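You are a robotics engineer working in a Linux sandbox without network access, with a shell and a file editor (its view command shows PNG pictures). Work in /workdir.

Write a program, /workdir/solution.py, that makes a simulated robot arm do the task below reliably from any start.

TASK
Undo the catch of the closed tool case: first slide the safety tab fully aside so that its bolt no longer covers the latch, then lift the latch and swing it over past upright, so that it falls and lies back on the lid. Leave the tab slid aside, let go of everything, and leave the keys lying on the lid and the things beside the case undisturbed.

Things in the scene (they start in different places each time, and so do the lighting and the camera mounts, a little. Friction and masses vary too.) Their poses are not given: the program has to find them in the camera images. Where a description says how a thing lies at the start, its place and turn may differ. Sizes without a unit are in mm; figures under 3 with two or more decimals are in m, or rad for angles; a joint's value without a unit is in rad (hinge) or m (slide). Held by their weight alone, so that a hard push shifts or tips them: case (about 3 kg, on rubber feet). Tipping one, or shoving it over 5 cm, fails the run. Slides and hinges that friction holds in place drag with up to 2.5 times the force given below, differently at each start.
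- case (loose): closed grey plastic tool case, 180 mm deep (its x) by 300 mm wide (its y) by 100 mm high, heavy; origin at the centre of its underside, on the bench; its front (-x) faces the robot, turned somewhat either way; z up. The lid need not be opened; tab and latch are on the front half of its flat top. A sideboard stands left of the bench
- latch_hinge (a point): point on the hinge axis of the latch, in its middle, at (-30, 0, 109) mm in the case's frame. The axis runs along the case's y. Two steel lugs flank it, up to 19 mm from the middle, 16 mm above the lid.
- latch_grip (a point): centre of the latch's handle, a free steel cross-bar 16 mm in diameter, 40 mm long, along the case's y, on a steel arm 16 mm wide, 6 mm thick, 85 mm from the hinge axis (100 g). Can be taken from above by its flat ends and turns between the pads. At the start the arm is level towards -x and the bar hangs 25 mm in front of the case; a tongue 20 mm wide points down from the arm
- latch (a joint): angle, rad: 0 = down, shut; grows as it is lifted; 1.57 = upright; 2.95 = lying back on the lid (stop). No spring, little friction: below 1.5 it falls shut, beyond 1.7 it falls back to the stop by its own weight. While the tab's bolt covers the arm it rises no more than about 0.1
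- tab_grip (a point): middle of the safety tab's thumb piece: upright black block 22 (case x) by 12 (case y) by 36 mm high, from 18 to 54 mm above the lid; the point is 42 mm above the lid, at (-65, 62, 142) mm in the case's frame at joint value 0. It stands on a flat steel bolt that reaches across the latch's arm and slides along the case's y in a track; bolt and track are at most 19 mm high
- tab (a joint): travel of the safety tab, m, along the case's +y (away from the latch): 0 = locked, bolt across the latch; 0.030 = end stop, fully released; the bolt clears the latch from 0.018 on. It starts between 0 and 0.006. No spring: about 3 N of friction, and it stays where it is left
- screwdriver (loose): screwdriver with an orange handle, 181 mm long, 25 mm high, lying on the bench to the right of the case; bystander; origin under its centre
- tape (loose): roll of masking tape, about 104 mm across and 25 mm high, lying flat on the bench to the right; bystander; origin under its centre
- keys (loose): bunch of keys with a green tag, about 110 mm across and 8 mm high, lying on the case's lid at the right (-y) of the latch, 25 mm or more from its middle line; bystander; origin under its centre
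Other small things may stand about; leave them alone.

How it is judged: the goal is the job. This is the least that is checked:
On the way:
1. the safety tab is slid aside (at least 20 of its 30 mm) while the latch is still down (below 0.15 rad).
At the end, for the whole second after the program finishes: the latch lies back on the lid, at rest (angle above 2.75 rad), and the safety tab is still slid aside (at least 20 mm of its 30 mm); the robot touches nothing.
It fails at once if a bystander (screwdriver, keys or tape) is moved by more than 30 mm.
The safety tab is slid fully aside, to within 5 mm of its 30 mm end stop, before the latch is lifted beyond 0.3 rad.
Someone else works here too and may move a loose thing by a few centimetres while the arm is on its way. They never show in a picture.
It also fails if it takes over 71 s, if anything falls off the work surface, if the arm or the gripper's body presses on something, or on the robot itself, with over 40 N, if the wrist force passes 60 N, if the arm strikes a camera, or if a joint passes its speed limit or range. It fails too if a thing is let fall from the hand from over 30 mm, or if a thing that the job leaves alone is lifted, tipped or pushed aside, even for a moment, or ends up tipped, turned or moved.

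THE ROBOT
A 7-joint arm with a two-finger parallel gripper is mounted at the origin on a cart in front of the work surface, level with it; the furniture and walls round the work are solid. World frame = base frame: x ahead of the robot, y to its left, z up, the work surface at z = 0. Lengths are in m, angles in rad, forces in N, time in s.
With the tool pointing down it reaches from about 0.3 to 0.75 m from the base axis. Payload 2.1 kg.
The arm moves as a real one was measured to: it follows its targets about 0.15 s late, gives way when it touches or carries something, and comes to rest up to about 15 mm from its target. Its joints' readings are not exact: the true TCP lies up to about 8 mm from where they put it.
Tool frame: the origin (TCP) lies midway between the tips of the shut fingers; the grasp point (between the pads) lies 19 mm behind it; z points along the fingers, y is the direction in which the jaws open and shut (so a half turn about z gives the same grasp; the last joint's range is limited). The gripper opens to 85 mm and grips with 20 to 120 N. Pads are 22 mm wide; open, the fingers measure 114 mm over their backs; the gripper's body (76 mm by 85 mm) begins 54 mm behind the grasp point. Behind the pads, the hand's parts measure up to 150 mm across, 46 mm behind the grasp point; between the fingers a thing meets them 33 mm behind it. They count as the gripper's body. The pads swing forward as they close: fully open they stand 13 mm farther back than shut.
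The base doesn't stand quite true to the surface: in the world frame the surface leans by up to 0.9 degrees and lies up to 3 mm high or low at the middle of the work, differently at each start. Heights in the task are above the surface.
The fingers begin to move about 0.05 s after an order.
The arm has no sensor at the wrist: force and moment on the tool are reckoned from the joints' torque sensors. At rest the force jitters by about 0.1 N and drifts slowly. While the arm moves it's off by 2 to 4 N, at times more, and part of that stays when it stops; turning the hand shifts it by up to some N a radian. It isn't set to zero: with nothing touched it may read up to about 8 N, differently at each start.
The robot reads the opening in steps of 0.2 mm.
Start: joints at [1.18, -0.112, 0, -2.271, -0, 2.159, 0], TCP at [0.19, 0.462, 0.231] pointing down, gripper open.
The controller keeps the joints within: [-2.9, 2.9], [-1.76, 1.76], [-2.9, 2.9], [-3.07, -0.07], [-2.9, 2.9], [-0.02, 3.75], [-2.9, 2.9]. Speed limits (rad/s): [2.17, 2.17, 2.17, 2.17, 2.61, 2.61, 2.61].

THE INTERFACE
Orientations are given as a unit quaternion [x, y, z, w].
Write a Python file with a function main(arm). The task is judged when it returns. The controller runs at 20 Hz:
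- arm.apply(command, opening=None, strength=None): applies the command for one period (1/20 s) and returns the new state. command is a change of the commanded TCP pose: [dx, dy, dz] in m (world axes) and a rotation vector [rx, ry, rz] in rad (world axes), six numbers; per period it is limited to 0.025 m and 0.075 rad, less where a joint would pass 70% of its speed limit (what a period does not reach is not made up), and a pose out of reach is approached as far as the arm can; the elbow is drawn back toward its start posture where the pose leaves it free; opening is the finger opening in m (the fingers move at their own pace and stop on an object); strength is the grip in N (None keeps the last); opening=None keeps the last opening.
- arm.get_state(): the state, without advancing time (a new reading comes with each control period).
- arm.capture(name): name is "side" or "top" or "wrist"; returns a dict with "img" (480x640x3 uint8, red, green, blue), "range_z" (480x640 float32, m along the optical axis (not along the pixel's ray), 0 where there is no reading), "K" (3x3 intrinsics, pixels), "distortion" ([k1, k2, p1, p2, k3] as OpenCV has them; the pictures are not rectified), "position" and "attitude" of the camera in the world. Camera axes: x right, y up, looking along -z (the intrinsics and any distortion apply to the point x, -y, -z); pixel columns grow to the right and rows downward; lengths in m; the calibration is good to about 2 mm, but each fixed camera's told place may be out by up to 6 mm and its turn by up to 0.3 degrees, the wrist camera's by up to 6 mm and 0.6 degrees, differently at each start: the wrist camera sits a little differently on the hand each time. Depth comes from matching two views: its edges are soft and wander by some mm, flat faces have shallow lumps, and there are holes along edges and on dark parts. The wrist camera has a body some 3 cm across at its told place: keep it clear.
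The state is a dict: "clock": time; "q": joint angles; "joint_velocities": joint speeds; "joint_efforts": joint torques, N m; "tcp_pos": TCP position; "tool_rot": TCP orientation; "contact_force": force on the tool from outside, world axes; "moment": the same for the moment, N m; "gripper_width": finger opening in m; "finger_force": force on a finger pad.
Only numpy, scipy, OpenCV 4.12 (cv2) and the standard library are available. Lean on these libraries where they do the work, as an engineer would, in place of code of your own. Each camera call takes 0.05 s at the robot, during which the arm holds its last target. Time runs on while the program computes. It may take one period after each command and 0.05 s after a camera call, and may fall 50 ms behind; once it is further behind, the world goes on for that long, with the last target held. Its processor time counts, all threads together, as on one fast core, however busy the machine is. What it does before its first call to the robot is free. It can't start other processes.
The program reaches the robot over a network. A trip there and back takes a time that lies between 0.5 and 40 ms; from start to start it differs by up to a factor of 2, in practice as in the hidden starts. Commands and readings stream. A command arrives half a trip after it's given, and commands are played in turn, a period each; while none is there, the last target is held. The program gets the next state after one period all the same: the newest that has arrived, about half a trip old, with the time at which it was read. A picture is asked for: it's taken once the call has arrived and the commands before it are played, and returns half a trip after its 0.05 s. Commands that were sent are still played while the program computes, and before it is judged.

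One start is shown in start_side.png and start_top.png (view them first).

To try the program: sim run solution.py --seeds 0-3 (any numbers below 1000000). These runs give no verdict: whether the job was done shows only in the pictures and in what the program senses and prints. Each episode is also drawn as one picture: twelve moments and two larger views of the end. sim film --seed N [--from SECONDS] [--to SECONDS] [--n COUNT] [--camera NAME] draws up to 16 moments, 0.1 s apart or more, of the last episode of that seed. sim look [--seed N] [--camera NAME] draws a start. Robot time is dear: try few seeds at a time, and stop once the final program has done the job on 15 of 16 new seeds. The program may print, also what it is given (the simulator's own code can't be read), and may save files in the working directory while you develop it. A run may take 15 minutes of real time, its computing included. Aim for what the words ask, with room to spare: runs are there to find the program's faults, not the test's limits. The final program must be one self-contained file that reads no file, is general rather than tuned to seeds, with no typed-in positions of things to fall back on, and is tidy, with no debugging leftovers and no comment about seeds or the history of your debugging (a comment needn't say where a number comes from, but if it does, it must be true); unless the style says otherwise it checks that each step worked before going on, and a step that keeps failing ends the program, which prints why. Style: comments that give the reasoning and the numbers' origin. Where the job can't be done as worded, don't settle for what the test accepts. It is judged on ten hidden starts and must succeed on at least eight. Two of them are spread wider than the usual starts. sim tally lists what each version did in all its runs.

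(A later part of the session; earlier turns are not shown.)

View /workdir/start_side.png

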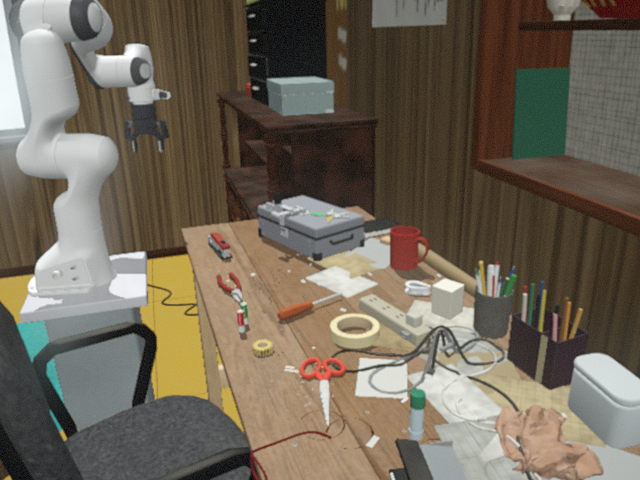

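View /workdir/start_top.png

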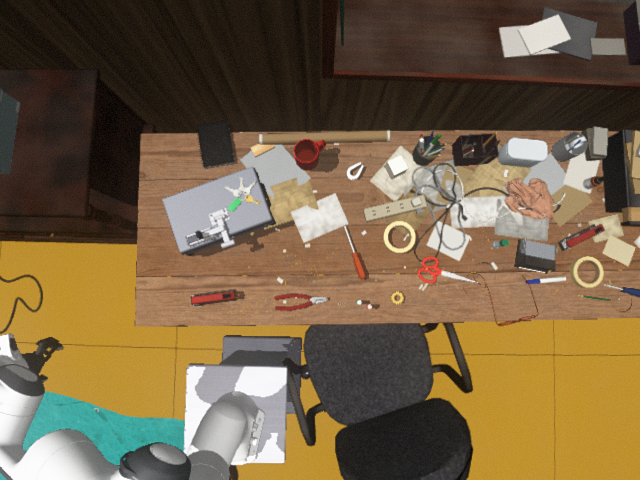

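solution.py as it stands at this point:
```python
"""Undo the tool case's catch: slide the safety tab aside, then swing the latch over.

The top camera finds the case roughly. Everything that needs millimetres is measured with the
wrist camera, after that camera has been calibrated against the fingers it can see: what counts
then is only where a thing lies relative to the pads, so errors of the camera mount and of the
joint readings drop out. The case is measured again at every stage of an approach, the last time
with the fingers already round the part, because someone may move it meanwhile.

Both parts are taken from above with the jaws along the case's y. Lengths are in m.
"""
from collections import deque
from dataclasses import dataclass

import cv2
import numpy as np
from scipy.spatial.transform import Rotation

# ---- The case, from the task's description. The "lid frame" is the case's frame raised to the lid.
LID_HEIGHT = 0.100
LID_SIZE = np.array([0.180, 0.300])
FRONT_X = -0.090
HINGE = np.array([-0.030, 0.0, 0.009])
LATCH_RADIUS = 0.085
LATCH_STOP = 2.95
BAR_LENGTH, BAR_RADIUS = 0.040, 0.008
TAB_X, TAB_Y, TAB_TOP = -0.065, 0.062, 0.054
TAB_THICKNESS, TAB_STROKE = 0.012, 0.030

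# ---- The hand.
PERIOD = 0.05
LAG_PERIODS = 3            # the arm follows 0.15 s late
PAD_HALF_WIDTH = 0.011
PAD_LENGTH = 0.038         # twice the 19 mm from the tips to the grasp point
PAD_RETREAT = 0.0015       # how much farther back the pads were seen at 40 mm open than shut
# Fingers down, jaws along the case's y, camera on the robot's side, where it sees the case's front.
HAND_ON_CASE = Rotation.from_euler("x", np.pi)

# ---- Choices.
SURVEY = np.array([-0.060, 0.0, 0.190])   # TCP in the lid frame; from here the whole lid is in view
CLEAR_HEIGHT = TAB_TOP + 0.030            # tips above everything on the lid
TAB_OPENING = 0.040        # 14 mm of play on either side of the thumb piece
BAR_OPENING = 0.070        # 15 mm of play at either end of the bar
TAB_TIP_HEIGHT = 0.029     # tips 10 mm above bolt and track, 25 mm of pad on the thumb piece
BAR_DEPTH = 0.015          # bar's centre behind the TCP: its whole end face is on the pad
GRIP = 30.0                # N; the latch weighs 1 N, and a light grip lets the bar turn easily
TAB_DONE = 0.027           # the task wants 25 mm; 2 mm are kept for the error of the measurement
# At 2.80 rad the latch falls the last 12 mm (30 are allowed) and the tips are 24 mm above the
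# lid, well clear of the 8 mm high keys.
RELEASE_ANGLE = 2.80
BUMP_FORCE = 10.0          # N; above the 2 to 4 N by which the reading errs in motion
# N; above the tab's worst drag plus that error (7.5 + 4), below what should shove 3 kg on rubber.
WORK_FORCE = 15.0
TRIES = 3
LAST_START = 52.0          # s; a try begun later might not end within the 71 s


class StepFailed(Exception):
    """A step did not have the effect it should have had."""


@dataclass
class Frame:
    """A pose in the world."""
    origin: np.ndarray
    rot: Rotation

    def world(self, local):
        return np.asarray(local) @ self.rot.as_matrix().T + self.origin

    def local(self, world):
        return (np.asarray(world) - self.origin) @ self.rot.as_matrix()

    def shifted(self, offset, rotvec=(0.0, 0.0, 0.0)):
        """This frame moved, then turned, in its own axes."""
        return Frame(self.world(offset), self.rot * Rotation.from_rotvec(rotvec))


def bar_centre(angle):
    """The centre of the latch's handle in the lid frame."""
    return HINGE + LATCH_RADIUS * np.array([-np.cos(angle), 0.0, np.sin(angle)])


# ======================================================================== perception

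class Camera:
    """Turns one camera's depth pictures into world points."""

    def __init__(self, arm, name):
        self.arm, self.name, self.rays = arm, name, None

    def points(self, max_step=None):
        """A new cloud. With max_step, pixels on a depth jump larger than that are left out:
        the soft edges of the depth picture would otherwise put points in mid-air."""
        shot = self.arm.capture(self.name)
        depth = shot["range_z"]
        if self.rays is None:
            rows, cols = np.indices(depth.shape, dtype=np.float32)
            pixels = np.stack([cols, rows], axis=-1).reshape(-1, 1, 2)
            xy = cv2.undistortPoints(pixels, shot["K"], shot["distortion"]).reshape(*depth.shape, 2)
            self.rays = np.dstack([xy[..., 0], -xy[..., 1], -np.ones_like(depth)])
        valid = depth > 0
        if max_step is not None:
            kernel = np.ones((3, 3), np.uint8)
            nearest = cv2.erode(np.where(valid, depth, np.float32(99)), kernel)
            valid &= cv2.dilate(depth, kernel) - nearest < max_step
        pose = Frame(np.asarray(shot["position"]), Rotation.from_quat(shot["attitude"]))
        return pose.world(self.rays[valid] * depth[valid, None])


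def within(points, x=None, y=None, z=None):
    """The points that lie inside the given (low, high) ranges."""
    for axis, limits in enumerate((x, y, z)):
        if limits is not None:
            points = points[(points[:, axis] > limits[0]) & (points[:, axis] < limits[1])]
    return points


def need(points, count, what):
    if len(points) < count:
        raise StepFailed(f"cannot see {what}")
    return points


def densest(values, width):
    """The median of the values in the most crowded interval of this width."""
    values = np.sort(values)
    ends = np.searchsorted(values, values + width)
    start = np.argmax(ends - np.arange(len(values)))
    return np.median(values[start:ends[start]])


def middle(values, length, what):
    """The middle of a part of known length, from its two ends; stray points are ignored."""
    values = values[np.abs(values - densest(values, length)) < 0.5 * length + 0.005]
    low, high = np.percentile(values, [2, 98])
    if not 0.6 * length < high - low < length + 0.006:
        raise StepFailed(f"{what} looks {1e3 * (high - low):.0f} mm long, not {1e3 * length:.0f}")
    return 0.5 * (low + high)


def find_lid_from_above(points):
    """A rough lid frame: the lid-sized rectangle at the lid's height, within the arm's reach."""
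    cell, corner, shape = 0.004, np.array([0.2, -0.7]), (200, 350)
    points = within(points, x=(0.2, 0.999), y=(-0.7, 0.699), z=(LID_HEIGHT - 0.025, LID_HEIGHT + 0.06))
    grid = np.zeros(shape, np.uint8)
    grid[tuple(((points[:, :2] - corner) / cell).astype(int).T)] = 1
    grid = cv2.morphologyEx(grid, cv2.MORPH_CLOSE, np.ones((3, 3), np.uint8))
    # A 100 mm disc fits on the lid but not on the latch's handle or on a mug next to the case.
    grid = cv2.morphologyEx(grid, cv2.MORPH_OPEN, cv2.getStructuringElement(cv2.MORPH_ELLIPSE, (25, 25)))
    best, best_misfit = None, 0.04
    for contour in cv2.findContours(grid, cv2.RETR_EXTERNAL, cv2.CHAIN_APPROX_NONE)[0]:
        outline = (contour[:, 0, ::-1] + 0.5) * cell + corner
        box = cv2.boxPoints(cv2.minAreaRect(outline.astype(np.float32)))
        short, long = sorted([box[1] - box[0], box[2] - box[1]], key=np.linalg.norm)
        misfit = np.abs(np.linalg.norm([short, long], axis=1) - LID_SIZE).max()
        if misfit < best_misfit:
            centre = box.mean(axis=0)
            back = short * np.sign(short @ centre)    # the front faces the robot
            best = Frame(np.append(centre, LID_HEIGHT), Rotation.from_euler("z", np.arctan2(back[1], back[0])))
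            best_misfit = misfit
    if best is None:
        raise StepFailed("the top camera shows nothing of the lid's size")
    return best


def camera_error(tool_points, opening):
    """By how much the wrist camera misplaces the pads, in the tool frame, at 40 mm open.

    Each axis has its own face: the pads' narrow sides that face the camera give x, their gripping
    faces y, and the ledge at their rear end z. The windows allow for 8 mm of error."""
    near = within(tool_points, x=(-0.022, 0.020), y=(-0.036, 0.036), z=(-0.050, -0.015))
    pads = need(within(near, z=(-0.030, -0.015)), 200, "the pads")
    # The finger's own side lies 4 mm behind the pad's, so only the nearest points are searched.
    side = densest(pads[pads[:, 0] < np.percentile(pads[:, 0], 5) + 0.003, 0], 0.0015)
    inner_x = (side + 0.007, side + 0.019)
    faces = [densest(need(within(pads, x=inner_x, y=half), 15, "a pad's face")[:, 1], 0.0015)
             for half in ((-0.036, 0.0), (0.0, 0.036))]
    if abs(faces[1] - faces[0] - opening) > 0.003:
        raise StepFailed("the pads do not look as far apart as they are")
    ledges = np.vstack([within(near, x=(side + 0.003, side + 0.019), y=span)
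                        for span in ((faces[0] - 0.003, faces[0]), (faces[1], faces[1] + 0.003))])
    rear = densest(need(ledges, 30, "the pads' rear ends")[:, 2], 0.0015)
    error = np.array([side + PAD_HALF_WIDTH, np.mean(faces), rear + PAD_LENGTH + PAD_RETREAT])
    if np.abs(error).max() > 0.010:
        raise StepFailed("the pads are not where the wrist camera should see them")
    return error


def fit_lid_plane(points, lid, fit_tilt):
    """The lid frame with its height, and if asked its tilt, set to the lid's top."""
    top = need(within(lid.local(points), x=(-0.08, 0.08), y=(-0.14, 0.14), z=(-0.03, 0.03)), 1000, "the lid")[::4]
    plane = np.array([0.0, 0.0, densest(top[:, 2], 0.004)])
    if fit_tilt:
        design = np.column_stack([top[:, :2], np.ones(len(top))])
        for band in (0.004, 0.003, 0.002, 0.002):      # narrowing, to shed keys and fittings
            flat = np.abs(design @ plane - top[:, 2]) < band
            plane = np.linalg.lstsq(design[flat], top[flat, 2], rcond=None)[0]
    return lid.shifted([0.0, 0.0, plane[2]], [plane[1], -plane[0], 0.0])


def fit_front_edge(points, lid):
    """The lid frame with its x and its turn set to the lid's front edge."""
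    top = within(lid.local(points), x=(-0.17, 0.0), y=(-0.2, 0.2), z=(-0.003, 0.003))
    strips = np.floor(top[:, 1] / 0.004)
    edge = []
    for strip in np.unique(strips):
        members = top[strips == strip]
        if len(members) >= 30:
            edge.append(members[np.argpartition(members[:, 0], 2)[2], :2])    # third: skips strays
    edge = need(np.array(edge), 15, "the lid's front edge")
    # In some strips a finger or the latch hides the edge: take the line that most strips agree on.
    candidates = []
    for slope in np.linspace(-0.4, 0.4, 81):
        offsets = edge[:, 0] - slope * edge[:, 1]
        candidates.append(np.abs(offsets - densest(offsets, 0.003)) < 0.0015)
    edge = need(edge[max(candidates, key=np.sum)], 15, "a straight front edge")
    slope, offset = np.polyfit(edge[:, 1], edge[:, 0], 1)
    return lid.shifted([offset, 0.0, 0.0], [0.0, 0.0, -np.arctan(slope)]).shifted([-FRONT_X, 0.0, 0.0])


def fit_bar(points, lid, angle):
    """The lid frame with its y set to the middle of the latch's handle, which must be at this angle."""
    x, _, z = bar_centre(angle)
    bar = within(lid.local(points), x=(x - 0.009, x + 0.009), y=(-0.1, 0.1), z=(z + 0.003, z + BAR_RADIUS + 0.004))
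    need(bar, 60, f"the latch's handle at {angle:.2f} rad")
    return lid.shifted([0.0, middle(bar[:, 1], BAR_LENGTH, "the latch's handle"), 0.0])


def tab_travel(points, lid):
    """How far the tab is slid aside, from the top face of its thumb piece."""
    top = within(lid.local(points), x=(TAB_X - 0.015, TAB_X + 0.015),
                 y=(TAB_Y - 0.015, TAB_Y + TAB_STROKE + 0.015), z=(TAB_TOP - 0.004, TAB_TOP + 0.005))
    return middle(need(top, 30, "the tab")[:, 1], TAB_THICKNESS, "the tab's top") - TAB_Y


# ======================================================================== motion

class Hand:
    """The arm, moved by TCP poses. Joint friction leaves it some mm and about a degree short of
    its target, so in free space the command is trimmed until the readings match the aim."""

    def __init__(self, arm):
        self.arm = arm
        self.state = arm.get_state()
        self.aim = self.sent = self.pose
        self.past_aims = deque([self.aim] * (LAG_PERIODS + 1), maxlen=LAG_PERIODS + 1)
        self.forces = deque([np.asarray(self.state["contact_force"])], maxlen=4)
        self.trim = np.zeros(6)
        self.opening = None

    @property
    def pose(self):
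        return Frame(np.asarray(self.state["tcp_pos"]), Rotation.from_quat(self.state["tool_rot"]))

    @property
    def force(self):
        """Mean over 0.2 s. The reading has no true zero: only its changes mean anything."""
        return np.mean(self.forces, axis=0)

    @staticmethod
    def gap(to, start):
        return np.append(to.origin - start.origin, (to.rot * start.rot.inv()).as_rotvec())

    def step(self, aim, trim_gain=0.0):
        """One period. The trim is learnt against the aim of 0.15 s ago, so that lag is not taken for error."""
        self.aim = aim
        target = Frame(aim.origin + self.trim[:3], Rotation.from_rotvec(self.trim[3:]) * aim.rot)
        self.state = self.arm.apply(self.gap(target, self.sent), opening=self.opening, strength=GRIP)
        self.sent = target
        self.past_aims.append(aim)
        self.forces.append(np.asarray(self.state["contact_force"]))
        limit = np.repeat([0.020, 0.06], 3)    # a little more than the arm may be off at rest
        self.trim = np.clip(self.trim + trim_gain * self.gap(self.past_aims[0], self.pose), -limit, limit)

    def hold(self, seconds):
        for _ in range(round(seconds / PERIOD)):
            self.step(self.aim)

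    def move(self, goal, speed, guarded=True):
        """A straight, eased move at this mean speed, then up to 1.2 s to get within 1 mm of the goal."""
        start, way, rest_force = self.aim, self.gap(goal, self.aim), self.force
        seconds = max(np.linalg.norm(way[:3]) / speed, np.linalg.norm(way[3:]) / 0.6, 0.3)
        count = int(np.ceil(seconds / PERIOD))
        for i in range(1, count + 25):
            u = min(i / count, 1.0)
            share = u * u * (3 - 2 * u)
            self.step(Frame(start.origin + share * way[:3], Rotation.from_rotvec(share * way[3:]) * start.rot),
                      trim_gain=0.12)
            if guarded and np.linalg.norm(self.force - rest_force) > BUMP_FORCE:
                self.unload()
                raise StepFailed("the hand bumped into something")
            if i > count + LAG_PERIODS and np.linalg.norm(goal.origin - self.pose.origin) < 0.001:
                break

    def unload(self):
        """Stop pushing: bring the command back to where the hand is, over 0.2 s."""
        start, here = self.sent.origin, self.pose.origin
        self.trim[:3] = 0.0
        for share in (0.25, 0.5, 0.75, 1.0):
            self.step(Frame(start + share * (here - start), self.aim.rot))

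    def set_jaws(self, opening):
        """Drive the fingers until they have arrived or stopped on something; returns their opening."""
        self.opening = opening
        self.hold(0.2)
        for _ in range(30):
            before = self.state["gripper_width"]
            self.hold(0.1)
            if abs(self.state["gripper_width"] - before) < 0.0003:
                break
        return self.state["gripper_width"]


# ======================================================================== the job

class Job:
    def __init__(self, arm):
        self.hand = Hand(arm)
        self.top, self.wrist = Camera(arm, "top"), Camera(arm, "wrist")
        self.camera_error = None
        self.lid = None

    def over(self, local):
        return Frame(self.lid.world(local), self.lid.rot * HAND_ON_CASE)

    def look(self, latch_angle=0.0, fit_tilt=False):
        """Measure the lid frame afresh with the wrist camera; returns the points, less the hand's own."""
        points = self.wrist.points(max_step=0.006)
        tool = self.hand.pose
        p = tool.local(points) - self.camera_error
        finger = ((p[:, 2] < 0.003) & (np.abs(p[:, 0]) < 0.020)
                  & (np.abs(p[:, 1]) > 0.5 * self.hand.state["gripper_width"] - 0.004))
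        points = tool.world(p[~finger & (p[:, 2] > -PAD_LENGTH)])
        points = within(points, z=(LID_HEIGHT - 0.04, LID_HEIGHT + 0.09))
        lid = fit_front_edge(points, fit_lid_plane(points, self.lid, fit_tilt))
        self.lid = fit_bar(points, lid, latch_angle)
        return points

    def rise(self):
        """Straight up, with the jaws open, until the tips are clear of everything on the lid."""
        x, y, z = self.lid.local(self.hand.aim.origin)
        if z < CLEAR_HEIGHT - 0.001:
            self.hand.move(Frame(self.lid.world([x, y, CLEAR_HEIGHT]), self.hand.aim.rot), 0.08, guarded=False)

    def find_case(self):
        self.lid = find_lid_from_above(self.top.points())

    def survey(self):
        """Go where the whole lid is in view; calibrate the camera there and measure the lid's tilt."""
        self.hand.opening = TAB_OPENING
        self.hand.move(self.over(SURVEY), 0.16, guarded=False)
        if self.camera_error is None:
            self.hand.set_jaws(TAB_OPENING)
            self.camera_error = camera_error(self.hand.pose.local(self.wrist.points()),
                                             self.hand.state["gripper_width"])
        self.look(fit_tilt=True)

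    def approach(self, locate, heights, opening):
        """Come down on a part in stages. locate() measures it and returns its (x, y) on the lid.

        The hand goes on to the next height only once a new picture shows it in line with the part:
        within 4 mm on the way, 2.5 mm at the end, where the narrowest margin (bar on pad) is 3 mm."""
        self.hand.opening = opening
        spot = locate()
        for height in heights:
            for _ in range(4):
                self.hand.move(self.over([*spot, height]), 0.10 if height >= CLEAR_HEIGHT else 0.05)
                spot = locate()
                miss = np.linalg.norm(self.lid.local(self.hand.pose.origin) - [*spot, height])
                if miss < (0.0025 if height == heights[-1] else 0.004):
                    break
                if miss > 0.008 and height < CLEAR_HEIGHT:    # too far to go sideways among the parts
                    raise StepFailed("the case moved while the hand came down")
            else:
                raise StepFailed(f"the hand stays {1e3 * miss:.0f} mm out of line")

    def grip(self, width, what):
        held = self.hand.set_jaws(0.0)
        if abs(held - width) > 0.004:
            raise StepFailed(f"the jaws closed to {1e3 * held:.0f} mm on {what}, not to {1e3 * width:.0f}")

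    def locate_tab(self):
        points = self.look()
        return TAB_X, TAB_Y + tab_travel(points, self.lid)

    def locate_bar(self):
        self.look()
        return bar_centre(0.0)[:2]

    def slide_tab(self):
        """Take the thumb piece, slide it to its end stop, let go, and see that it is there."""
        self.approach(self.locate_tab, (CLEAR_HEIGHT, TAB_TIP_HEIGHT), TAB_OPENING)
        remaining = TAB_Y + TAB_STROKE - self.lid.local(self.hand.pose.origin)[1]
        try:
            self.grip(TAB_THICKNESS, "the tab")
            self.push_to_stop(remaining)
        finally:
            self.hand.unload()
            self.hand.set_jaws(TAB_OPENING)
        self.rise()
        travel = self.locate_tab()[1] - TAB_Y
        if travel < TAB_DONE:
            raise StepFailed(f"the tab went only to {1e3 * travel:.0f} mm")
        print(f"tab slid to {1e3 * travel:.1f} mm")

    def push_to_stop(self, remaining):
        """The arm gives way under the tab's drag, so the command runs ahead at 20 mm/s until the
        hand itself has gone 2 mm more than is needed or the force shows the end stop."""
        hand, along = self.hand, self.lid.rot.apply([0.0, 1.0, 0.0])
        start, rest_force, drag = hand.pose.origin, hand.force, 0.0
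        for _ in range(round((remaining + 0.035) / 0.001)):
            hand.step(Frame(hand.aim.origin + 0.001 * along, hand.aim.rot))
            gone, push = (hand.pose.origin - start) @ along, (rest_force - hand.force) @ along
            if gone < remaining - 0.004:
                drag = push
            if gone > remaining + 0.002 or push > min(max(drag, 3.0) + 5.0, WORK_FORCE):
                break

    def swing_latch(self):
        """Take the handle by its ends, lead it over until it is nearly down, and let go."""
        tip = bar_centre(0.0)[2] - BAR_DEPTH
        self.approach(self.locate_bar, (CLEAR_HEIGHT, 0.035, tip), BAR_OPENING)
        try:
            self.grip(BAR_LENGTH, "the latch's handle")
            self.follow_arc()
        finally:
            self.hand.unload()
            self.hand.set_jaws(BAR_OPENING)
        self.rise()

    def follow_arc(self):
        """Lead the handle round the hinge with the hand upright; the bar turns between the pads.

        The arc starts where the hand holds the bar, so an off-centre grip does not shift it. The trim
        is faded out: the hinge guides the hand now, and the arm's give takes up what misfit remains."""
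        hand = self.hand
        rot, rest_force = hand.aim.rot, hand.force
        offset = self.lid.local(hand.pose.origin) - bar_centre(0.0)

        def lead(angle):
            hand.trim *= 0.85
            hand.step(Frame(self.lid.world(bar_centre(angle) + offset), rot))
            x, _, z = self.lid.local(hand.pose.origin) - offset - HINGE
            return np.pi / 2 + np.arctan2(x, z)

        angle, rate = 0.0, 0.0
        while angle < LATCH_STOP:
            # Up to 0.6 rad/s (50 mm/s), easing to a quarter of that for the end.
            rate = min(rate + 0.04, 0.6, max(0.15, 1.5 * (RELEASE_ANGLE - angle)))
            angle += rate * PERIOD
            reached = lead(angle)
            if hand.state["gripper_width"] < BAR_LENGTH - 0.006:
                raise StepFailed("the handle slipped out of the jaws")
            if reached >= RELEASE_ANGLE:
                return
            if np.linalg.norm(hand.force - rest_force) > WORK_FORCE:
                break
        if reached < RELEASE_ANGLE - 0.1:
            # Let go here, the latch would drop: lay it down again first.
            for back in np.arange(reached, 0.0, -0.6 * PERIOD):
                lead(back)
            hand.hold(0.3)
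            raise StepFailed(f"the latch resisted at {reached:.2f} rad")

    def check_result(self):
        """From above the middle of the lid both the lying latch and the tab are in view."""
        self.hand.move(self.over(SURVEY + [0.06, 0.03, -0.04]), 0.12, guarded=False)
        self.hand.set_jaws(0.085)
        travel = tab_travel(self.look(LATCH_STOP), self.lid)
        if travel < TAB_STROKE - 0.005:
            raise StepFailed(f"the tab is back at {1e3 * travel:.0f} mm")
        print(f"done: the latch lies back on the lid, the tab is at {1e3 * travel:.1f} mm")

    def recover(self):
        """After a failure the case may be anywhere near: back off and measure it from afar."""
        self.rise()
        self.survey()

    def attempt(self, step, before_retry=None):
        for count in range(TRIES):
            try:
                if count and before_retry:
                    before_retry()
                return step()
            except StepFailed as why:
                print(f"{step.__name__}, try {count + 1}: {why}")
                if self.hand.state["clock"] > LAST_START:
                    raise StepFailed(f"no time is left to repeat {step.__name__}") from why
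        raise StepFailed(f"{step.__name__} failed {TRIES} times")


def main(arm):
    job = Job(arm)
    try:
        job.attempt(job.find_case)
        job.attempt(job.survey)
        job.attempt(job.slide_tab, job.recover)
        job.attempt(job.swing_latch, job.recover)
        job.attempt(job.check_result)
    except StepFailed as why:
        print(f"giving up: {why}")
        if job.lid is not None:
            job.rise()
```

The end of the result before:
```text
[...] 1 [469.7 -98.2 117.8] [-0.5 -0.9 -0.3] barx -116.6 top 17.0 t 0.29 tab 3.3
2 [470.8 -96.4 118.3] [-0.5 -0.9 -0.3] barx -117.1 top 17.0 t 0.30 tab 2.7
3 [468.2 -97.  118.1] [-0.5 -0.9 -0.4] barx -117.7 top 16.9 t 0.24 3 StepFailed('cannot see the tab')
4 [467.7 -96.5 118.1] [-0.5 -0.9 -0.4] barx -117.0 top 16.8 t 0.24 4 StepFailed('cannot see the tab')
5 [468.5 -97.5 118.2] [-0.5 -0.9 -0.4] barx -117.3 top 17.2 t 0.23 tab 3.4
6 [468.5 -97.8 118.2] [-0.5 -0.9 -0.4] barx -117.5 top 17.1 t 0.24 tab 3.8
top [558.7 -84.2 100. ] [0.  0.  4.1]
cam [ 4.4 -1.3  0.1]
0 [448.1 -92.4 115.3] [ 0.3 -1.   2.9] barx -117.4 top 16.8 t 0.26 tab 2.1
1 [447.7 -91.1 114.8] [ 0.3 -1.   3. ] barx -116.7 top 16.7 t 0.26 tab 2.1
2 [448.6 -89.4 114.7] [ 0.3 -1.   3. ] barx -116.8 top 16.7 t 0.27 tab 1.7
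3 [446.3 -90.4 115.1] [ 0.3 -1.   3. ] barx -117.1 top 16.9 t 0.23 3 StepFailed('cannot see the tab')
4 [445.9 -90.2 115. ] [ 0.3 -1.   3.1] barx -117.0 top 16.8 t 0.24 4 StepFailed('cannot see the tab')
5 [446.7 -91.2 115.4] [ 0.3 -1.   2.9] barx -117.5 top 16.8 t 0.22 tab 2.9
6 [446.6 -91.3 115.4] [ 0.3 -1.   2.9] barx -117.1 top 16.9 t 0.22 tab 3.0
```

```bash
cd /workdir; python3 - <<'E'
s=open('solution.py').read()
s=s.replace("FRONT_X = -0.090\n","EDGE_X = -0.088            # the front is at -90 mm; measured against the handle, the rounded top ends 2 mm short\n").replace("-FRONT_X","-EDGE_X")
open('solution.py','w').write(s)
E
cat > devtail.py <<'E'

import pickle, time
_main=main
def main(arm):
    np.set_printoptions(precision=1,suppress=True,linewidth=160)
    log=[];pics=[];J=[]
    class W:
        def get_state(s): return arm.get_state()
        def capture(s,n):
            c=arm.capture(n);pics.append((n,c,arm.get_state()));return c
        def apply(s,*a,**k):
            st=arm.apply(*a,**k);log.append((st,J[0].hand.aim.origin,J[0].hand.trim.copy(),J[0].lid,J[1]));return st
    oi=Job.__init__
    def init(s,a): oi(s,a);J.extend([s,''])
    Job.__init__=init
    def wrap(n):
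        f=getattr(Job,n)
        def g(s,*a,**k):
            J[1]=n;f0=s.hand.force;i0=len(log)
            try: return f(s,*a,**k)
            finally:
                J[1]=''
                if n=='look': print('  t%.1f look'%s.hand.state['clock'],s.lid.origin*1e3,s.lid.rot.as_euler('xyz',True),'tcp',s.lid.local(s.hand.pose.origin)*1e3)
                else:
                    F=s.lid.rot.inv().apply(np.array([l[0]['contact_force'] for l in log[i0:]])-f0)
                    print('  t%.1f'%s.hand.state['clock'],n,'Fmin',F.min(0),'Fmax',F.max(0),'w %.1f'%(1e3*s.hand.state['gripper_width']),'tcp',s.lid.local(s.hand.pose.origin)*1e3)
        g.__name__=n;setattr(Job,n,g)
    for n in('look','grip','push_to_stop','follow_arc'):wrap(n)
    try:_main(W())
    finally:
        print('cam',J[0].camera_error*1e3 if J[0].camera_error is not None else None)
        pickle.dump(dict(log=[(a,b,c,(d.origin,d.rot.as_quat()),e) for a,b,c,d,e in log],pics=pics,cam=J[0].camera_error),open('d/r_%d_%d.pkl'%(time.time_ns(),J[0].lid.origin[1]*1e3),'wb'))
E
cat solution.py devtail.py > dev.py; sim run dev.py --seeds 0-1
```

```text
seed 0: ran (37.78 s, 0.33 s of it while the program computed)
  peaks (forces smoothed over 0.04 s; joint_speed as a share of its limit): {'wrist_N': 11.36, 'joint_speed': 0.28}
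  printed:
      t5.7 look [ 583.  -101.5  110.7] [-0.5 -1.  -0.5] tcp [-56.8   3.1 180.2]
      t5.7 look [ 583.1 -101.7  110.7] [-0.5 -1.  -0.5] tcp [-57.    3.2 180.2]
      t8.4 look [583.7 -97.7 111.5] [-0.5 -1.  -0.5] tcp [-63.3  62.5  82.9]
      t10.8 look [583.  -96.5 111.2] [-0.5 -1.  -0.4] tcp [-62.7  63.8  28.5]
      t11.3 look [583.2 -96.4 111.2] [-0.5 -1.  -0.4] tcp [-65.   65.   28.9]
      t11.8 grip Fmin [-0.2 -0.9 -2. ] Fmax [ 1.6  0.4 -0.1] w 11.2 tcp [-65.2  65.2  29. ]
      t14.3 push_to_stop Fmin [  0.1 -10.   -2.1] Fmax [1.7 0.4 1. ] w 11.4 tcp [-64.3  95.2  29.2]
      t16.6 look [584.1 -91.1 111.9] [-0.5 -1.  -0.9] tcp [-66.8  89.4  83.3]
    tab slid to 27.7 mm
      t16.6 look [584.1 -91.  111.9] [-0.5 -1.  -0.9] tcp [-66.8  89.4  83.3]
      t19.0 look [580.5 -92.8 111.2] [-0.5 -1.  -1. ] tcp [-113.     2.1   83.3]
      t21.3 look [579.5 -91.4 111. ] [-0.5 -1.  -0.8] tcp [-112.9   -2.2   35. ]
      t23.4 look [578.9 -90.4 110.8] [-0.5 -1.  -0.9] tcp [-111.4   -1.6   -7.3]
      t24.3 look [579.  -90.  110.7] [-0.5 -1.  -0.7] tcp [-114.3   -0.3   -5.8]
      t24.7 grip Fmin [-1.4 -1.2 -0.8] Fmax [0.3 1.2 4.1] w 39.2 tcp [-114.8    0.2   -5.1]
      t31.4 follow_arc Fmin [-6.  -4.5 -5.8] Fmax [6.4 0.4 7.6] w 39.2 tcp [56.6 -6.1 25. ]
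      t36.3 look [583.5 -96.5 110.6] [-0.5 -1.  -1. ] tcp [ -3.3  36.4 149.8]
    done: the latch lies back on the lid, the tab is at 28.8 mm
    cam [ 3.5 -2.7 -1.7]
seed 1: ran (39.58 s, 0.17 s of it while the program computed)
  peaks (forces smoothed over 0.04 s; joint_speed as a share of its limit): {'wrist_N': 13.56, 'joint_speed': 0.25}
  printed:
      t5.0 look [583.1  37.5 105.8] [-0.5 -0.5 -0.2] tcp [-70.2   6.7 185.7]
      t5.0 look [583.   37.  105.9] [-0.5 -0.5 -0.2] tcp [-70.1   7.1 185.7]
      t7.6 look [583.1  39.4 105.9] [-0.5 -0.5 -0.1] tcp [-63.2  63.6  83. ]
      t9.9 look [582.2  39.9 105.8] [-0.5 -0.5 -0.2] tcp [-62.5  65.2  28.6]
      t11.3 look [582.2  40.  105.8] [-0.5 -0.5 -0.1] tcp [-64.1  65.5  28.8]
      t11.8 grip Fmin [ 0.2 -0.7 -1.3] Fmax [ 1.1  0.1 -0. ] w 11.4 tcp [-64.5  65.5  29. ]
      t14.2 push_to_stop Fmin [  0.1 -10.2  -5.5] Fmax [ 8.1 -0.1 -0.3] w 11.4 tcp [-64.2  92.5  29.1]
      t16.7 look [583.   42.6 106. ] [-0.5 -0.5 -0.2] tcp [-68.4  89.3  84. ]
    tab slid to 28.2 mm
      t16.7 look [583.   42.5 106. ] [-0.5 -0.5 -0.3] tcp [-68.5  89.3  84. ]
      t19.1 look [579.8  40.8 106.3] [-0.5 -0.5 -0.3] tcp [-110.3    2.4   83. ]
      t20.6 look [579.7  41.1 106.3] [-0.5 -0.5 -0.3] tcp [-114.1   -0.6   84.2]
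      t22.9 look [578.7  41.6 106.2] [-0.5 -0.5 -0.3] tcp [-111.1   -0.8   35.3]
      t25.0 look [577.9  42.7 106. ] [-0.5 -0.5 -0.2] tcp [-111.8   -0.8   -7.2]
      t26.1 look [577.8  42.7 106. ] [-0.5 -0.5 -0.3] tcp [-113.9   -0.    -5.9]
      t26.6 grip Fmin [-0.2 -1.5 -1.6] Fmax [0.9 0.7 0.4] w 39.2 tcp [-114.5    0.1   -5.3]
      t33.2 follow_arc Fmin [-5.9 -6.2 -5.9] Fmax [3.5 0.2 8.6] w 39.2 tcp [56.2 -6.2 24.7]
      t38.1 look [582.6  37.5 105.1] [-0.5 -0.5 -0.2] tcp [ -4.4  35.1 150.8]
    done: the latch lies back on the lid, the tab is at 28.8 mm
    cam [ 2.7  3.3 -1.1]
seed 0 drawn, picture: /workdir/pics/film_7_0.png
seed 1 drawn, picture: /workdir/pics/film_7_1.png
2 run
```

View /workdir/pics/film_7_0.png

```bash
cd /workdir; cat > tr.py <<'E'
import pickle,glob,sys,numpy as np,cv2
from solution import *
np.set_printoptions(precision=1,suppress=True,linewidth=160)
for f in sorted(glob.glob('d/r_*'))[-int(sys.argv[1]):]:
    d=pickle.load(open(f,'rb'));print(f)
    for ph,k in(('push_to_stop',3),('follow_arc',8)):
        L=[l for l in d['log'] if l[4]==ph];f0=L[0][0]['contact_force']
        for s,aim,tr,(o,q),_ in L[::k]+L[-1:]:
            F=Frame(o,Rotation.from_quat(q))
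            print(ph,'%.2f'%s['clock'],F.local(aim)*1e3,F.local(s['tcp_pos'])*1e3,F.rot.inv().apply(s['contact_force']-f0),np.degrees((F.rot.inv()*Rotation.from_quat(s['tool_rot'])*HAND_ON_CASE.inv()).as_rotvec()))
ims=[p[1]['img'][...,::-1] for p in d['pics'] if p[0]=='wrist']
cv2.imwrite('m.png',np.vstack([np.hstack([ims[5],ims[6]]),np.hstack(ims[-2:])]))
E
python3 tr.py 2
```

View /workdir/m.png

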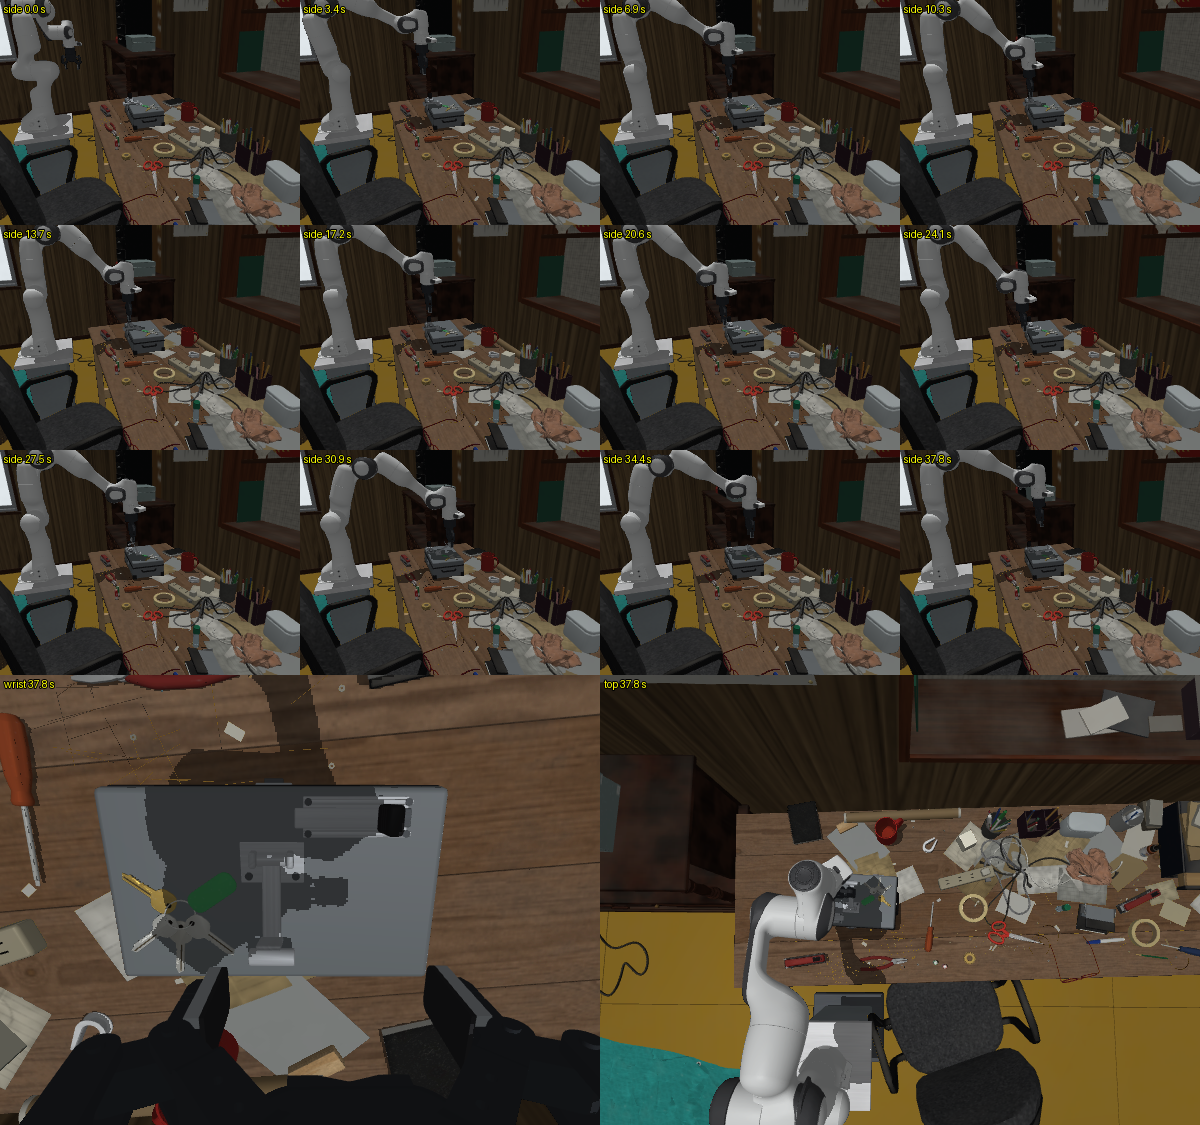

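```text
d/r_1799217645546547714_-96.pkl
push_to_stop 11.85 [-65.1  65.9  29. ] [-65.2  65.2  29. ] [0. 0. 0.] [-0.  -0.1  0. ]
push_to_stop 12.00 [-65.1  68.9  29. ] [-65.2  65.3  29. ] [ 0.2 -1.6 -0.4] [-0.  -0.1  0. ]
push_to_stop 12.15 [-65.1  71.9  29. ] [-65.2  65.4  29. ] [ 0.6 -4.  -0.9] [-0.  -0.1  0. ]
push_to_stop 12.30 [-65.1  74.9  29. ] [-65.2  65.5  29. ] [ 0.6 -5.9 -1.4] [-0.  -0.1  0.1]
push_to_stop 12.45 [-65.1  77.9  29. ] [-65.2  65.8  28.9] [ 0.5 -7.2 -1.2] [-0.1 -0.1  0.1]
push_to_stop 12.60 [-65.1  80.9  29. ] [-65.1  68.1  28.9] [ 0.9 -6.8 -0.5] [-0.1 -0.1  0.1]
push_to_stop 12.75 [-65.1  83.9  29. ] [-65.   71.1  28.9] [ 0.2 -6.5  0.4] [-0.1 -0.1  0.1]
push_to_stop 12.90 [-65.1  86.9  29. ] [-64.9  73.7  29. ] [ 0.5 -6.6  0.8] [-0.1 -0.1  0.1]
push_to_stop 13.05 [-65.1  89.9  29. ] [-64.8  76.4  29. ] [ 0.8 -7.   1.4] [-0.2 -0.1  0.1]
push_to_stop 13.20 [-65.1  92.9  29. ] [-64.7  79.   29. ] [ 0.8 -6.9  1.7] [-0.2 -0.1  0.1]
push_to_stop 13.35 [-65.1  95.9  29. ] [-64.6  81.7  29.1] [ 0.3 -7.4  1.5] [-0.1 -0.1  0.1]
push_to_stop 13.50 [-65.1  98.9  29. ] [-64.5  84.7  29.1] [-0.2 -6.7  1.5] [-0.1 -0.1  0.1]
push_to_stop 13.65 [-65.1 101.9  29. ] [-64.4  87.8  29.1] [ 0.2 -7.3  0.9] [-0.2 -0.1  0.1]
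push_to_stop 13.80 [-65.1 104.9  29. ] [-64.3  90.8  29.2] [ 1.1 -7.   1. ] [-0.2 -0.1  0.1]
push_to_stop 13.95 [-65.1 107.9  29. ] [-64.3  91.8  29.2] [ 0.9 -8.8  0. ] [-0.3 -0.2  0.1]
push_to_stop 14.10 [-65.1 110.9  29. ] [-64.3  91.9  29.2] [  1.2 -10.1  -0.6] [-0.4 -0.2  0.1]
push_to_stop 14.25 [-65.1 113.9  29. ] [-64.3  94.1  29.2] [ -0.1 -10.2   0.8] [-0.5 -0.2  0. ]
push_to_stop 14.30 [-65.1 114.9  29. ] [-64.3  95.2  29.2] [ -0.5 -10.3   0.9] [-0.5 -0.2  0. ]
follow_arc 24.78 [-114.8    0.2   -4.9] [-114.8    0.2   -5.1] [0. 0. 0.] [ 0.   0.  -0.3]
follow_arc 25.18 [-114.4    0.2    2.5] [-114.7    0.2   -5. ] [-0.8 -0.7 -0.1] [ 0.   0.  -0.3]
follow_arc 25.58 [-111.     0.2   20. ] [-114.     0.1    0.8] [-2.1 -1.1 -3.2] [ 0.  -0.1 -0.3]
follow_arc 25.98 [-102.7    0.2   38.6] [-109.1   -0.4   21. ] [-3.4 -1.9 -0.8] [ 0.1 -0.  -0.2]
follow_arc 26.38 [-90.2   0.2  54.7] [-100.1   -1.    38.6] [-5.7 -2.8 -1.8] [ 0.1  0.1 -0.1]
follow_arc 26.78 [-74.2   0.2  67.3] [-85.3  -1.8  56.1] [-1.9 -3.7 -3.8] [-0.  -0.6  0.1]
follow_arc 27.18 [-55.8   0.2  75.8] [-70.2  -2.5  67.4] [-3.3 -2.4 -2.1] [-0.1 -0.6  0.3]
follow_arc 27.58 [-35.8   0.2  79.7] [-52.2  -3.3  75.4] [-4.9 -2.2  1.4] [-0.1 -0.5  0.6]
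follow_arc 27.98 [-15.4   0.2  78.7] [-31.6  -4.   79.3] [-6.4 -2.9  3.5] [-0.1 -0.7  0.8]
follow_arc 28.38 [ 4.1  0.2 72.9] [-9.7 -4.7 78.1] [-3.5 -3.   5.4] [-0.1 -1.   0.8]
follow_arc 28.78 [21.6  0.2 62.6] [11.2 -5.3 71.7] [-1.7 -2.2  7. ] [-0.1 -1.3  0.8]
follow_arc 29.18 [36.1  0.2 48.6] [28.8 -5.7 61.1] [-0.5 -4.3  7.9] [-0.1 -1.2  0.8]
follow_arc 29.58 [43.8  0.2 37.5] [41.3 -6.  49.2] [ 1.1 -4.   7.9] [-0.  -0.9  0.8]
follow_arc 29.98 [47.1  0.2 31.1] [46.9 -6.  42. ] [ 2.9 -3.7  8.2] [ 0.  -0.6  0.9]
follow_arc 30.38 [49.2  0.2 26.4] [50.2 -6.1 37.1] [ 4.  -3.9  8.2] [ 0.  -0.7  0.9]
follow_arc 30.78 [50.9  0.2 21.6] [52.9 -6.1 32.4] [ 4.9 -4.3  8.8] [ 0.  -0.8  0.9]
follow_arc 31.18 [52.4  0.2 16.7] [55.4 -6.1 27.5] [ 5.3 -4.6  8.9] [ 0.  -0.9  0.9]
follow_arc 31.38 [53.   0.2 14.3] [56.6 -6.1 25. ] [ 5.8 -4.7  8.2] [-0.  -1.   0.9]
d/r_1799217647827375358_37.pkl
push_to_stop 11.84 [-65.  66.  29.] [-64.5  65.5  29. ] [0. 0. 0.] [ 0.1 -0.2 -0.1]
push_to_stop 11.99 [-65.  69.  29.] [-64.5  65.6  29. ] [ 0.6 -1.8 -0.5] [ 0.1 -0.2 -0.1]
push_to_stop 12.14 [-65.  72.  29.] [-64.5  65.7  29. ] [ 1.1 -4.  -1.3] [ 0.1 -0.2 -0.2]
push_to_stop 12.29 [-65.  75.  29.] [-64.7  66.3  29. ] [ 2.8 -4.8 -1.9] [ 0.1 -0.2 -0.2]
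push_to_stop 12.44 [-65.  78.  29.] [-64.9  68.   29.1] [ 6.5 -5.3 -4.3] [ 0.1 -0.2 -0.1]
push_to_stop 12.59 [-65.  81.  29.] [-64.9  70.   29.1] [ 7.4 -4.6 -4.9] [ 0.1 -0.3 -0.1]
push_to_stop 12.74 [-65.  84.  29.] [-64.8  72.5  29.2] [ 7.2 -4.5 -4.5] [ 0.1 -0.4 -0.1]
push_to_stop 12.89 [-65.  87.  29.] [-64.7  75.3  29.2] [ 7.4 -4.5 -5. ] [ 0.1 -0.4 -0.1]
push_to_stop 13.04 [-65.  90.  29.] [-64.6  78.   29.2] [ 7.4 -4.9 -4.6] [ 0.1 -0.4 -0.1]
push_to_stop 13.19 [-65.  93.  29.] [-64.5  80.6  29.2] [ 6.9 -5.1 -4.7] [ 0.2 -0.5 -0.1]
push_to_stop 13.34 [-65.  96.  29.] [-64.4  83.5  29.3] [ 7.6 -4.7 -4.4] [ 0.2 -0.5 -0.1]
push_to_stop 13.49 [-65.  99.  29.] [-64.3  86.6  29.3] [ 7.8 -4.4 -4. ] [ 0.2 -0.5 -0.1]
push_to_stop 13.64 [-65. 102.  29.] [-64.2  89.6  29.3] [ 7.8 -4.7 -4.5] [ 0.2 -0.6 -0.1]
push_to_stop 13.79 [-65. 105.  29.] [-64.1  91.9  29.2] [ 6.9 -6.  -3.5] [ 0.1 -0.6 -0.1]
push_to_stop 13.94 [-65. 108.  29.] [-64.2  91.9  29.2] [ 7.2 -7.5 -4.5] [-0.  -0.6 -0.2]
push_to_stop 14.09 [-65. 111.  29.] [-64.1  92.1  29.2] [ 6.8 -9.5 -3.9] [-0.2 -0.7 -0.2]
push_to_stop 14.19 [-65. 113.  29.] [-64.2  92.5  29.1] [  5.7 -10.2  -3.1] [-0.2 -0.7 -0.2]
follow_arc 26.65 [-114.5    0.1   -5.2] [-114.5    0.1   -5.3] [0. 0. 0.] [0. 0. 0.]
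follow_arc 27.05 [-114.1    0.1    2.3] [-114.4    0.2   -5.2] [-0.6 -0.6 -0. ] [0. 0. 0.]
follow_arc 27.45 [-110.7    0.1   19.8] [-113.7    0.1    0.7] [-2.3 -0.9 -5.1] [ 0.1 -0.1  0. ]
follow_arc 27.85 [-102.4    0.1   38.4] [-108.9   -0.2   20.5] [-3.4 -0.8 -2.8] [ 0.   0.1 -0.1]
follow_arc 28.25 [-89.9   0.1  54.4] [-100.2   -0.7   37.9] [-4.  -1.8 -2.1] [-0.   0.3 -0.2]
follow_arc 28.65 [-73.9   0.1  67.1] [-85.7  -1.4  55.3] [-2.4 -2.7 -4.6] [ 0.  -0.3 -0.5]
follow_arc 29.05 [-55.5   0.1  75.6] [-70.7  -2.   66.6] [-3.7 -2.  -2.8] [-0.  -0.3 -0.7]
follow_arc 29.45 [-35.5   0.1  79.4] [-52.8  -2.7  74.8] [-6.1 -3.5  0.4] [-0.1 -0.2 -0.8]
follow_arc 29.85 [-15.1   0.1  78.4] [-32.2  -3.5  78.8] [-6.  -4.3  3.3] [-0.1 -0.4 -0.9]
follow_arc 30.25 [ 4.4  0.1 72.6] [-10.1  -4.3  77.7] [-5.1 -3.4  5.7] [-0.2 -0.7 -0.9]
follow_arc 30.65 [21.9  0.1 62.4] [10.8 -4.9 71.3] [-3.1 -3.8  7.3] [-0.2 -1.  -0.9]
follow_arc 31.05 [36.4  0.1 48.4] [28.4 -5.5 60.8] [-0.8 -5.3  7.8] [-0.3 -0.9 -0.9]
follow_arc 31.45 [44.1  0.1 37.3] [40.9 -5.9 49. ] [ 1.1 -6.1  9. ] [-0.4 -0.5 -0.9]
follow_arc 31.85 [47.5  0.1 30.8] [46.5 -6.  41.8] [ 0.9 -5.4  9.2] [-0.4 -0.4 -0.9]
follow_arc 32.25 [49.5  0.1 26.2] [49.8 -6.1 36.9] [ 1.9 -5.4  8.4] [-0.4 -0.5 -0.9]
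follow_arc 32.65 [51.2  0.1 21.4] [52.6 -6.2 32.2] [ 2.2 -5.5  8.9] [-0.4 -0.6 -0.9]
follow_arc 33.05 [52.7  0.1 16.5] [55.1 -6.2 27.2] [ 2.7 -5.6  9.2] [-0.4 -0.7 -0.9]
follow_arc 33.25 [53.3  0.1 14. ] [56.2 -6.2 24.7] [ 2.9 -5.4  9.1] [-0.4 -0.7 -0.9]
```

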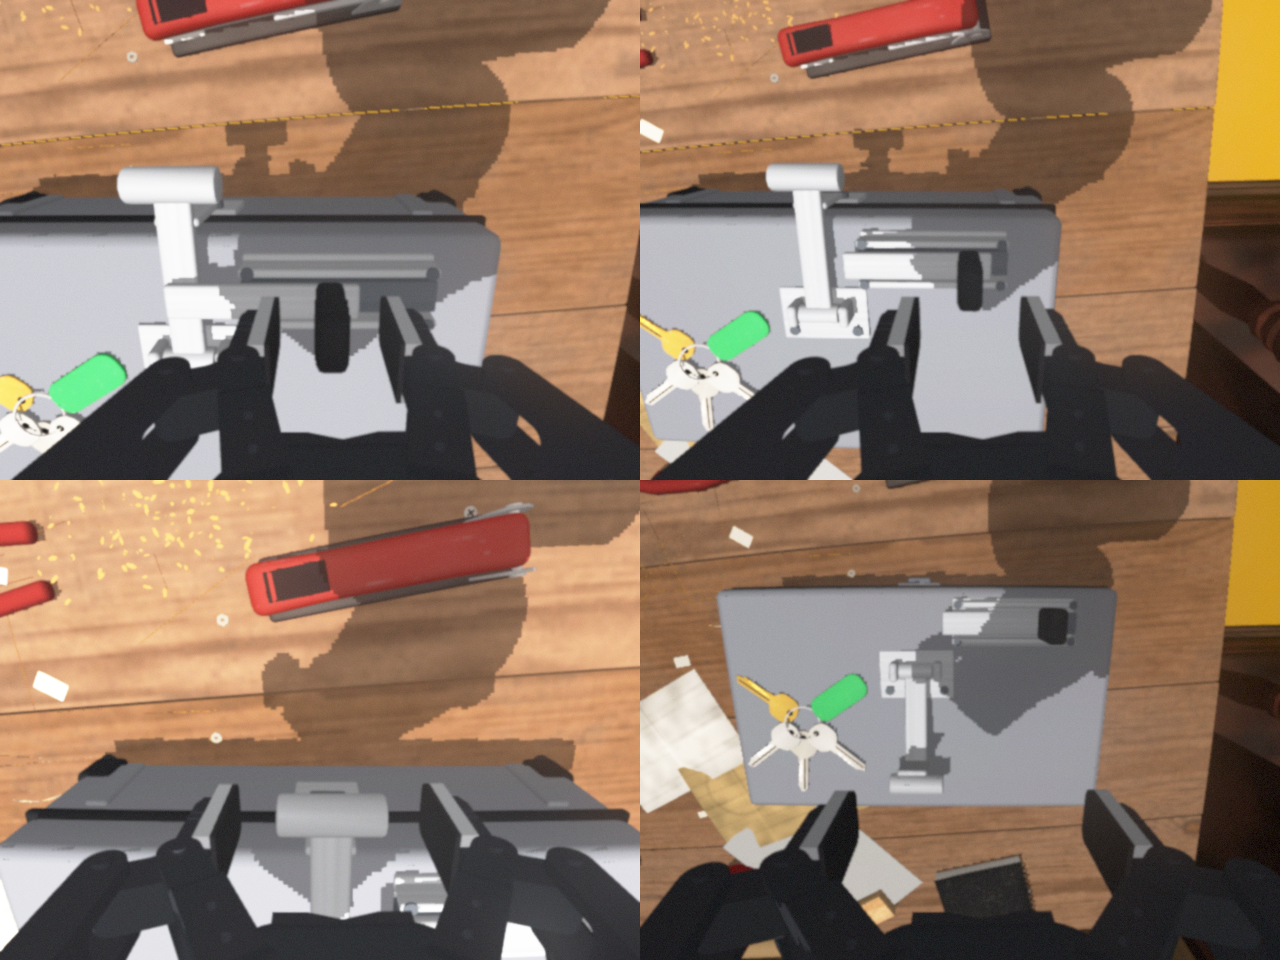

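```bash
cd /workdir; cat > yw.py <<'E'
import pickle,glob,sys,numpy as np,cv2
from solution import *
np.set_printoptions(precision=1,suppress=True,linewidth=160)
class A:
    def capture(s,n): return s.top if n=='top' else s.c
    def get_state(s): return s.s
for f in sorted(glob.glob('d/r_*'))[-2:]:
    d=pickle.load(open(f,'rb'));a=A();a.top=d['pics'][0][1];a.s=d['pics'][0][2]
    j=Job(a);j.find_case();j.camera_error=d['cam'];print('top',j.lid.origin*1e3,j.lid.rot.as_euler('xyz',True))
    W=d['pics'][1:]
    for i,(n,a.c,a.s) in enumerate(W):
        j.hand.state=a.s
        p=j.lid.local(j.look(2.95 if i==len(W)-1 else 0,fit_tilt=i==0)) if 0 else None
        p=j.look(2.95 if i==len(W)-1 else 0,fit_tilt=i==0);p=j.lid.local(p)
        lug=within(p,x=(-.036,-.024),y=(-.03,.03),z=(.012,.02))
        rail=within(p,x=(-.084,-.076),y=(.03,.11),z=(.012,.02))
        print(i,j.lid.local(a.s['tcp_pos'])*1e3,'lug y',np.percentile(lug[:,1],[2,98])*1e3 if len(lug) else 0,'hinge',j.lid.world([-.03,np.percentile(lug[:,1],[2,98]).mean() if len(lug) else 0,0])*1e3,'rail',np.degrees(np.polyfit(rail[:,1],rail[:,0],1)[0]).round(1) if len(rail)>9 else 0,a.s['q'].round(2)*57.3)
E
python3 yw.py
```

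```text
top [582. -96. 100.] [0. 0. 0.]
0 [-56.9   3.4 180.2] lug y [-17.1  17.2] hinge [ 553.1 -101.6  110.2] rail 0.4 [   2.3   -4.   -12.6 -118.    -1.1  114.    -9.7]
1 [-56.8   3.  180.3] lug y [-18.2  16.8] hinge [ 553.  -102.   110.2] rail 0.3 [   2.3   -4.   -12.  -118.    -1.1  114.    -9.7]
2 [-56.9   3.1 180.3] lug y [-17.3  17.1] hinge [ 553.2 -101.5  110.2] rail 0.0 [   1.7   -4.   -12.  -118.    -1.1  114.    -9.7]
3 [-63.3  62.5  83. ] lug y [-17.9  17. ] hinge [553.7 -97.9 111. ] rail 0.1 [   0.    -1.1   -4.  -130.6   -0.6  131.2   -2.3]
4 [-63.   63.8  28.8] lug y [-18.2  14.8] hinge [553.  -97.9 110.7] rail -0.1 [  -1.1    4.    -2.3 -132.9   -0.6  138.1   -2.3]
5 [-65.   65.   28.9] lug y [-18.7  15.1] hinge [553.1 -98.  110.7] rail -0.2 [  -1.1    4.    -1.7 -133.5   -0.6  138.1   -2.3]
6 [-66.5  89.4  83.3] lug y [-18.4  17.4] hinge [554.  -91.1 111.3] rail 0.2 [  -0.    -1.1    0.  -130.6   -0.6  130.1    1.1]
7 [-66.3  89.4  83.3] lug y [-18.8  17. ] hinge [554.1 -91.5 111.3] rail 0.0 [  -0.    -1.1    0.  -130.6   -0.6  130.1    1.1]
8 [-112.8    2.    83.5] lug y [-16.4  17.9] hinge [550.5 -91.6 110.7] rail 0.1 [  -6.9   -8.6   -4.  -139.2   -1.1  131.8   -9.2]
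9 [-113.2   -2.1   35.1] lug y [-16.4  17.7] hinge [549.5 -90.3 110.5] rail -0.1 [  -8.6   -3.4   -2.3 -141.5   -1.1  139.2   -9.2]
10 [-111.4   -1.6   -7.3] lug y 0 hinge [548.9 -89.9 110.2] rail 1.4 [  -9.2    1.7   -1.7 -143.2   -0.6  146.7   -9.2]
11 [-114.5   -0.2   -5.7] lug y 0 hinge [549.  -89.6 110.3] rail 0.8 [  -9.2    1.1   -1.1 -143.2   -0.6  145.5   -9.2]
12 [ -3.2  36.4 149.8] lug y [-16.9  16.5] hinge [553.6 -96.2 110.1] rail 0.2 [  -6.3    4.6    0.6 -112.3   -0.6  118.6   -4.6]
top [570.4  43.8 100. ] [ 0.   0.  -2.1]
0 [-70.1   6.7 185.8] lug y [-17.7  15.3] hinge [553.   36.4 105.5] rail -0.3 [  16.6   -6.9  -10.9 -121.5   -1.7  114.6    8.6]
1 [-70.2   6.7 185.7] lug y [-18.   16.2] hinge [553.1  36.8 105.6] rail -0.3 [  16.6   -6.9  -10.9 -121.5   -1.7  114.6    8.6]
2 [-70.    7.1 185.8] lug y [-17.8  15.9] hinge [553.   36.2 105.6] rail -0.5 [  16.    -6.9  -10.3 -121.5   -1.7  114.6    8.6]
3 [-63.1  63.6  83.2] lug y [-18.3  17.9] hinge [553.1  39.3 105.6] rail 0.0 [  14.9    1.1   -3.4 -127.8   -0.6  130.1   12. ]
4 [-62.4  65.2  28.9] lug y [-18.2  11. ] hinge [552.2  36.4 105.6] rail 0.0 [  13.8    6.3   -2.3 -130.6   -0.6  137.5   12. ]
5 [-64.2  65.4  28.9] lug y [-18.5  10.5] hinge [552.2  36.1 105.6] rail -0.0 [  13.2    6.3   -1.7 -131.2   -0.6  137.5   12. ]
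6 [-68.3  89.2  84.1] lug y [-18.4  16.9] hinge [553.   42.  105.7] rail -0.1 [  14.3    2.3    0.  -126.6   -0.6  128.4   15.5]
7 [-68.4  89.2  84.1] lug y [-18.   16.9] hinge [553.   42.  105.7] rail -0.1 [  14.3    2.3    0.  -126.6   -0.6  128.4   15.5]
8 [-109.7    2.2   83. ] lug y [-16.7  17.5] hinge [549.7  41.4 106. ] rail 0.2 [   8.6   -8.6   -3.4 -139.8   -1.1  132.4    6.3]
9 [-114.5   -0.7   84.3] lug y [-16.4  17.6] hinge [549.7  41.9 106. ] rail 0.3 [   7.4   -9.2   -2.3 -139.8   -1.1  131.2    6.3]
10 [-111.1   -0.8   35.3] lug y [-16.7  17.9] hinge [548.7  42.4 105.9] rail -0.1 [   6.9   -4.    -1.7 -142.7   -1.1  139.2    6.3]
11 [-111.8   -0.7   -7.2] lug y 0 hinge [547.9  42.8 105.7] rail -0.5 [   6.9    1.7   -1.1 -144.4   -1.1  146.7    6.3]
12 [-114.1   -0.1   -5.9] lug y 0 hinge [547.9  42.9 105.8] rail 0.5 [   6.3    1.1   -1.1 -144.4   -1.1  145.5    6.3]
13 [ -4.3  35.  150.8] lug y [-16.7  16.9] hinge [552.6  37.7 104.8] rail 0.3 [   5.7    5.7    1.7 -111.7   -0.6  117.5    8. ]
```

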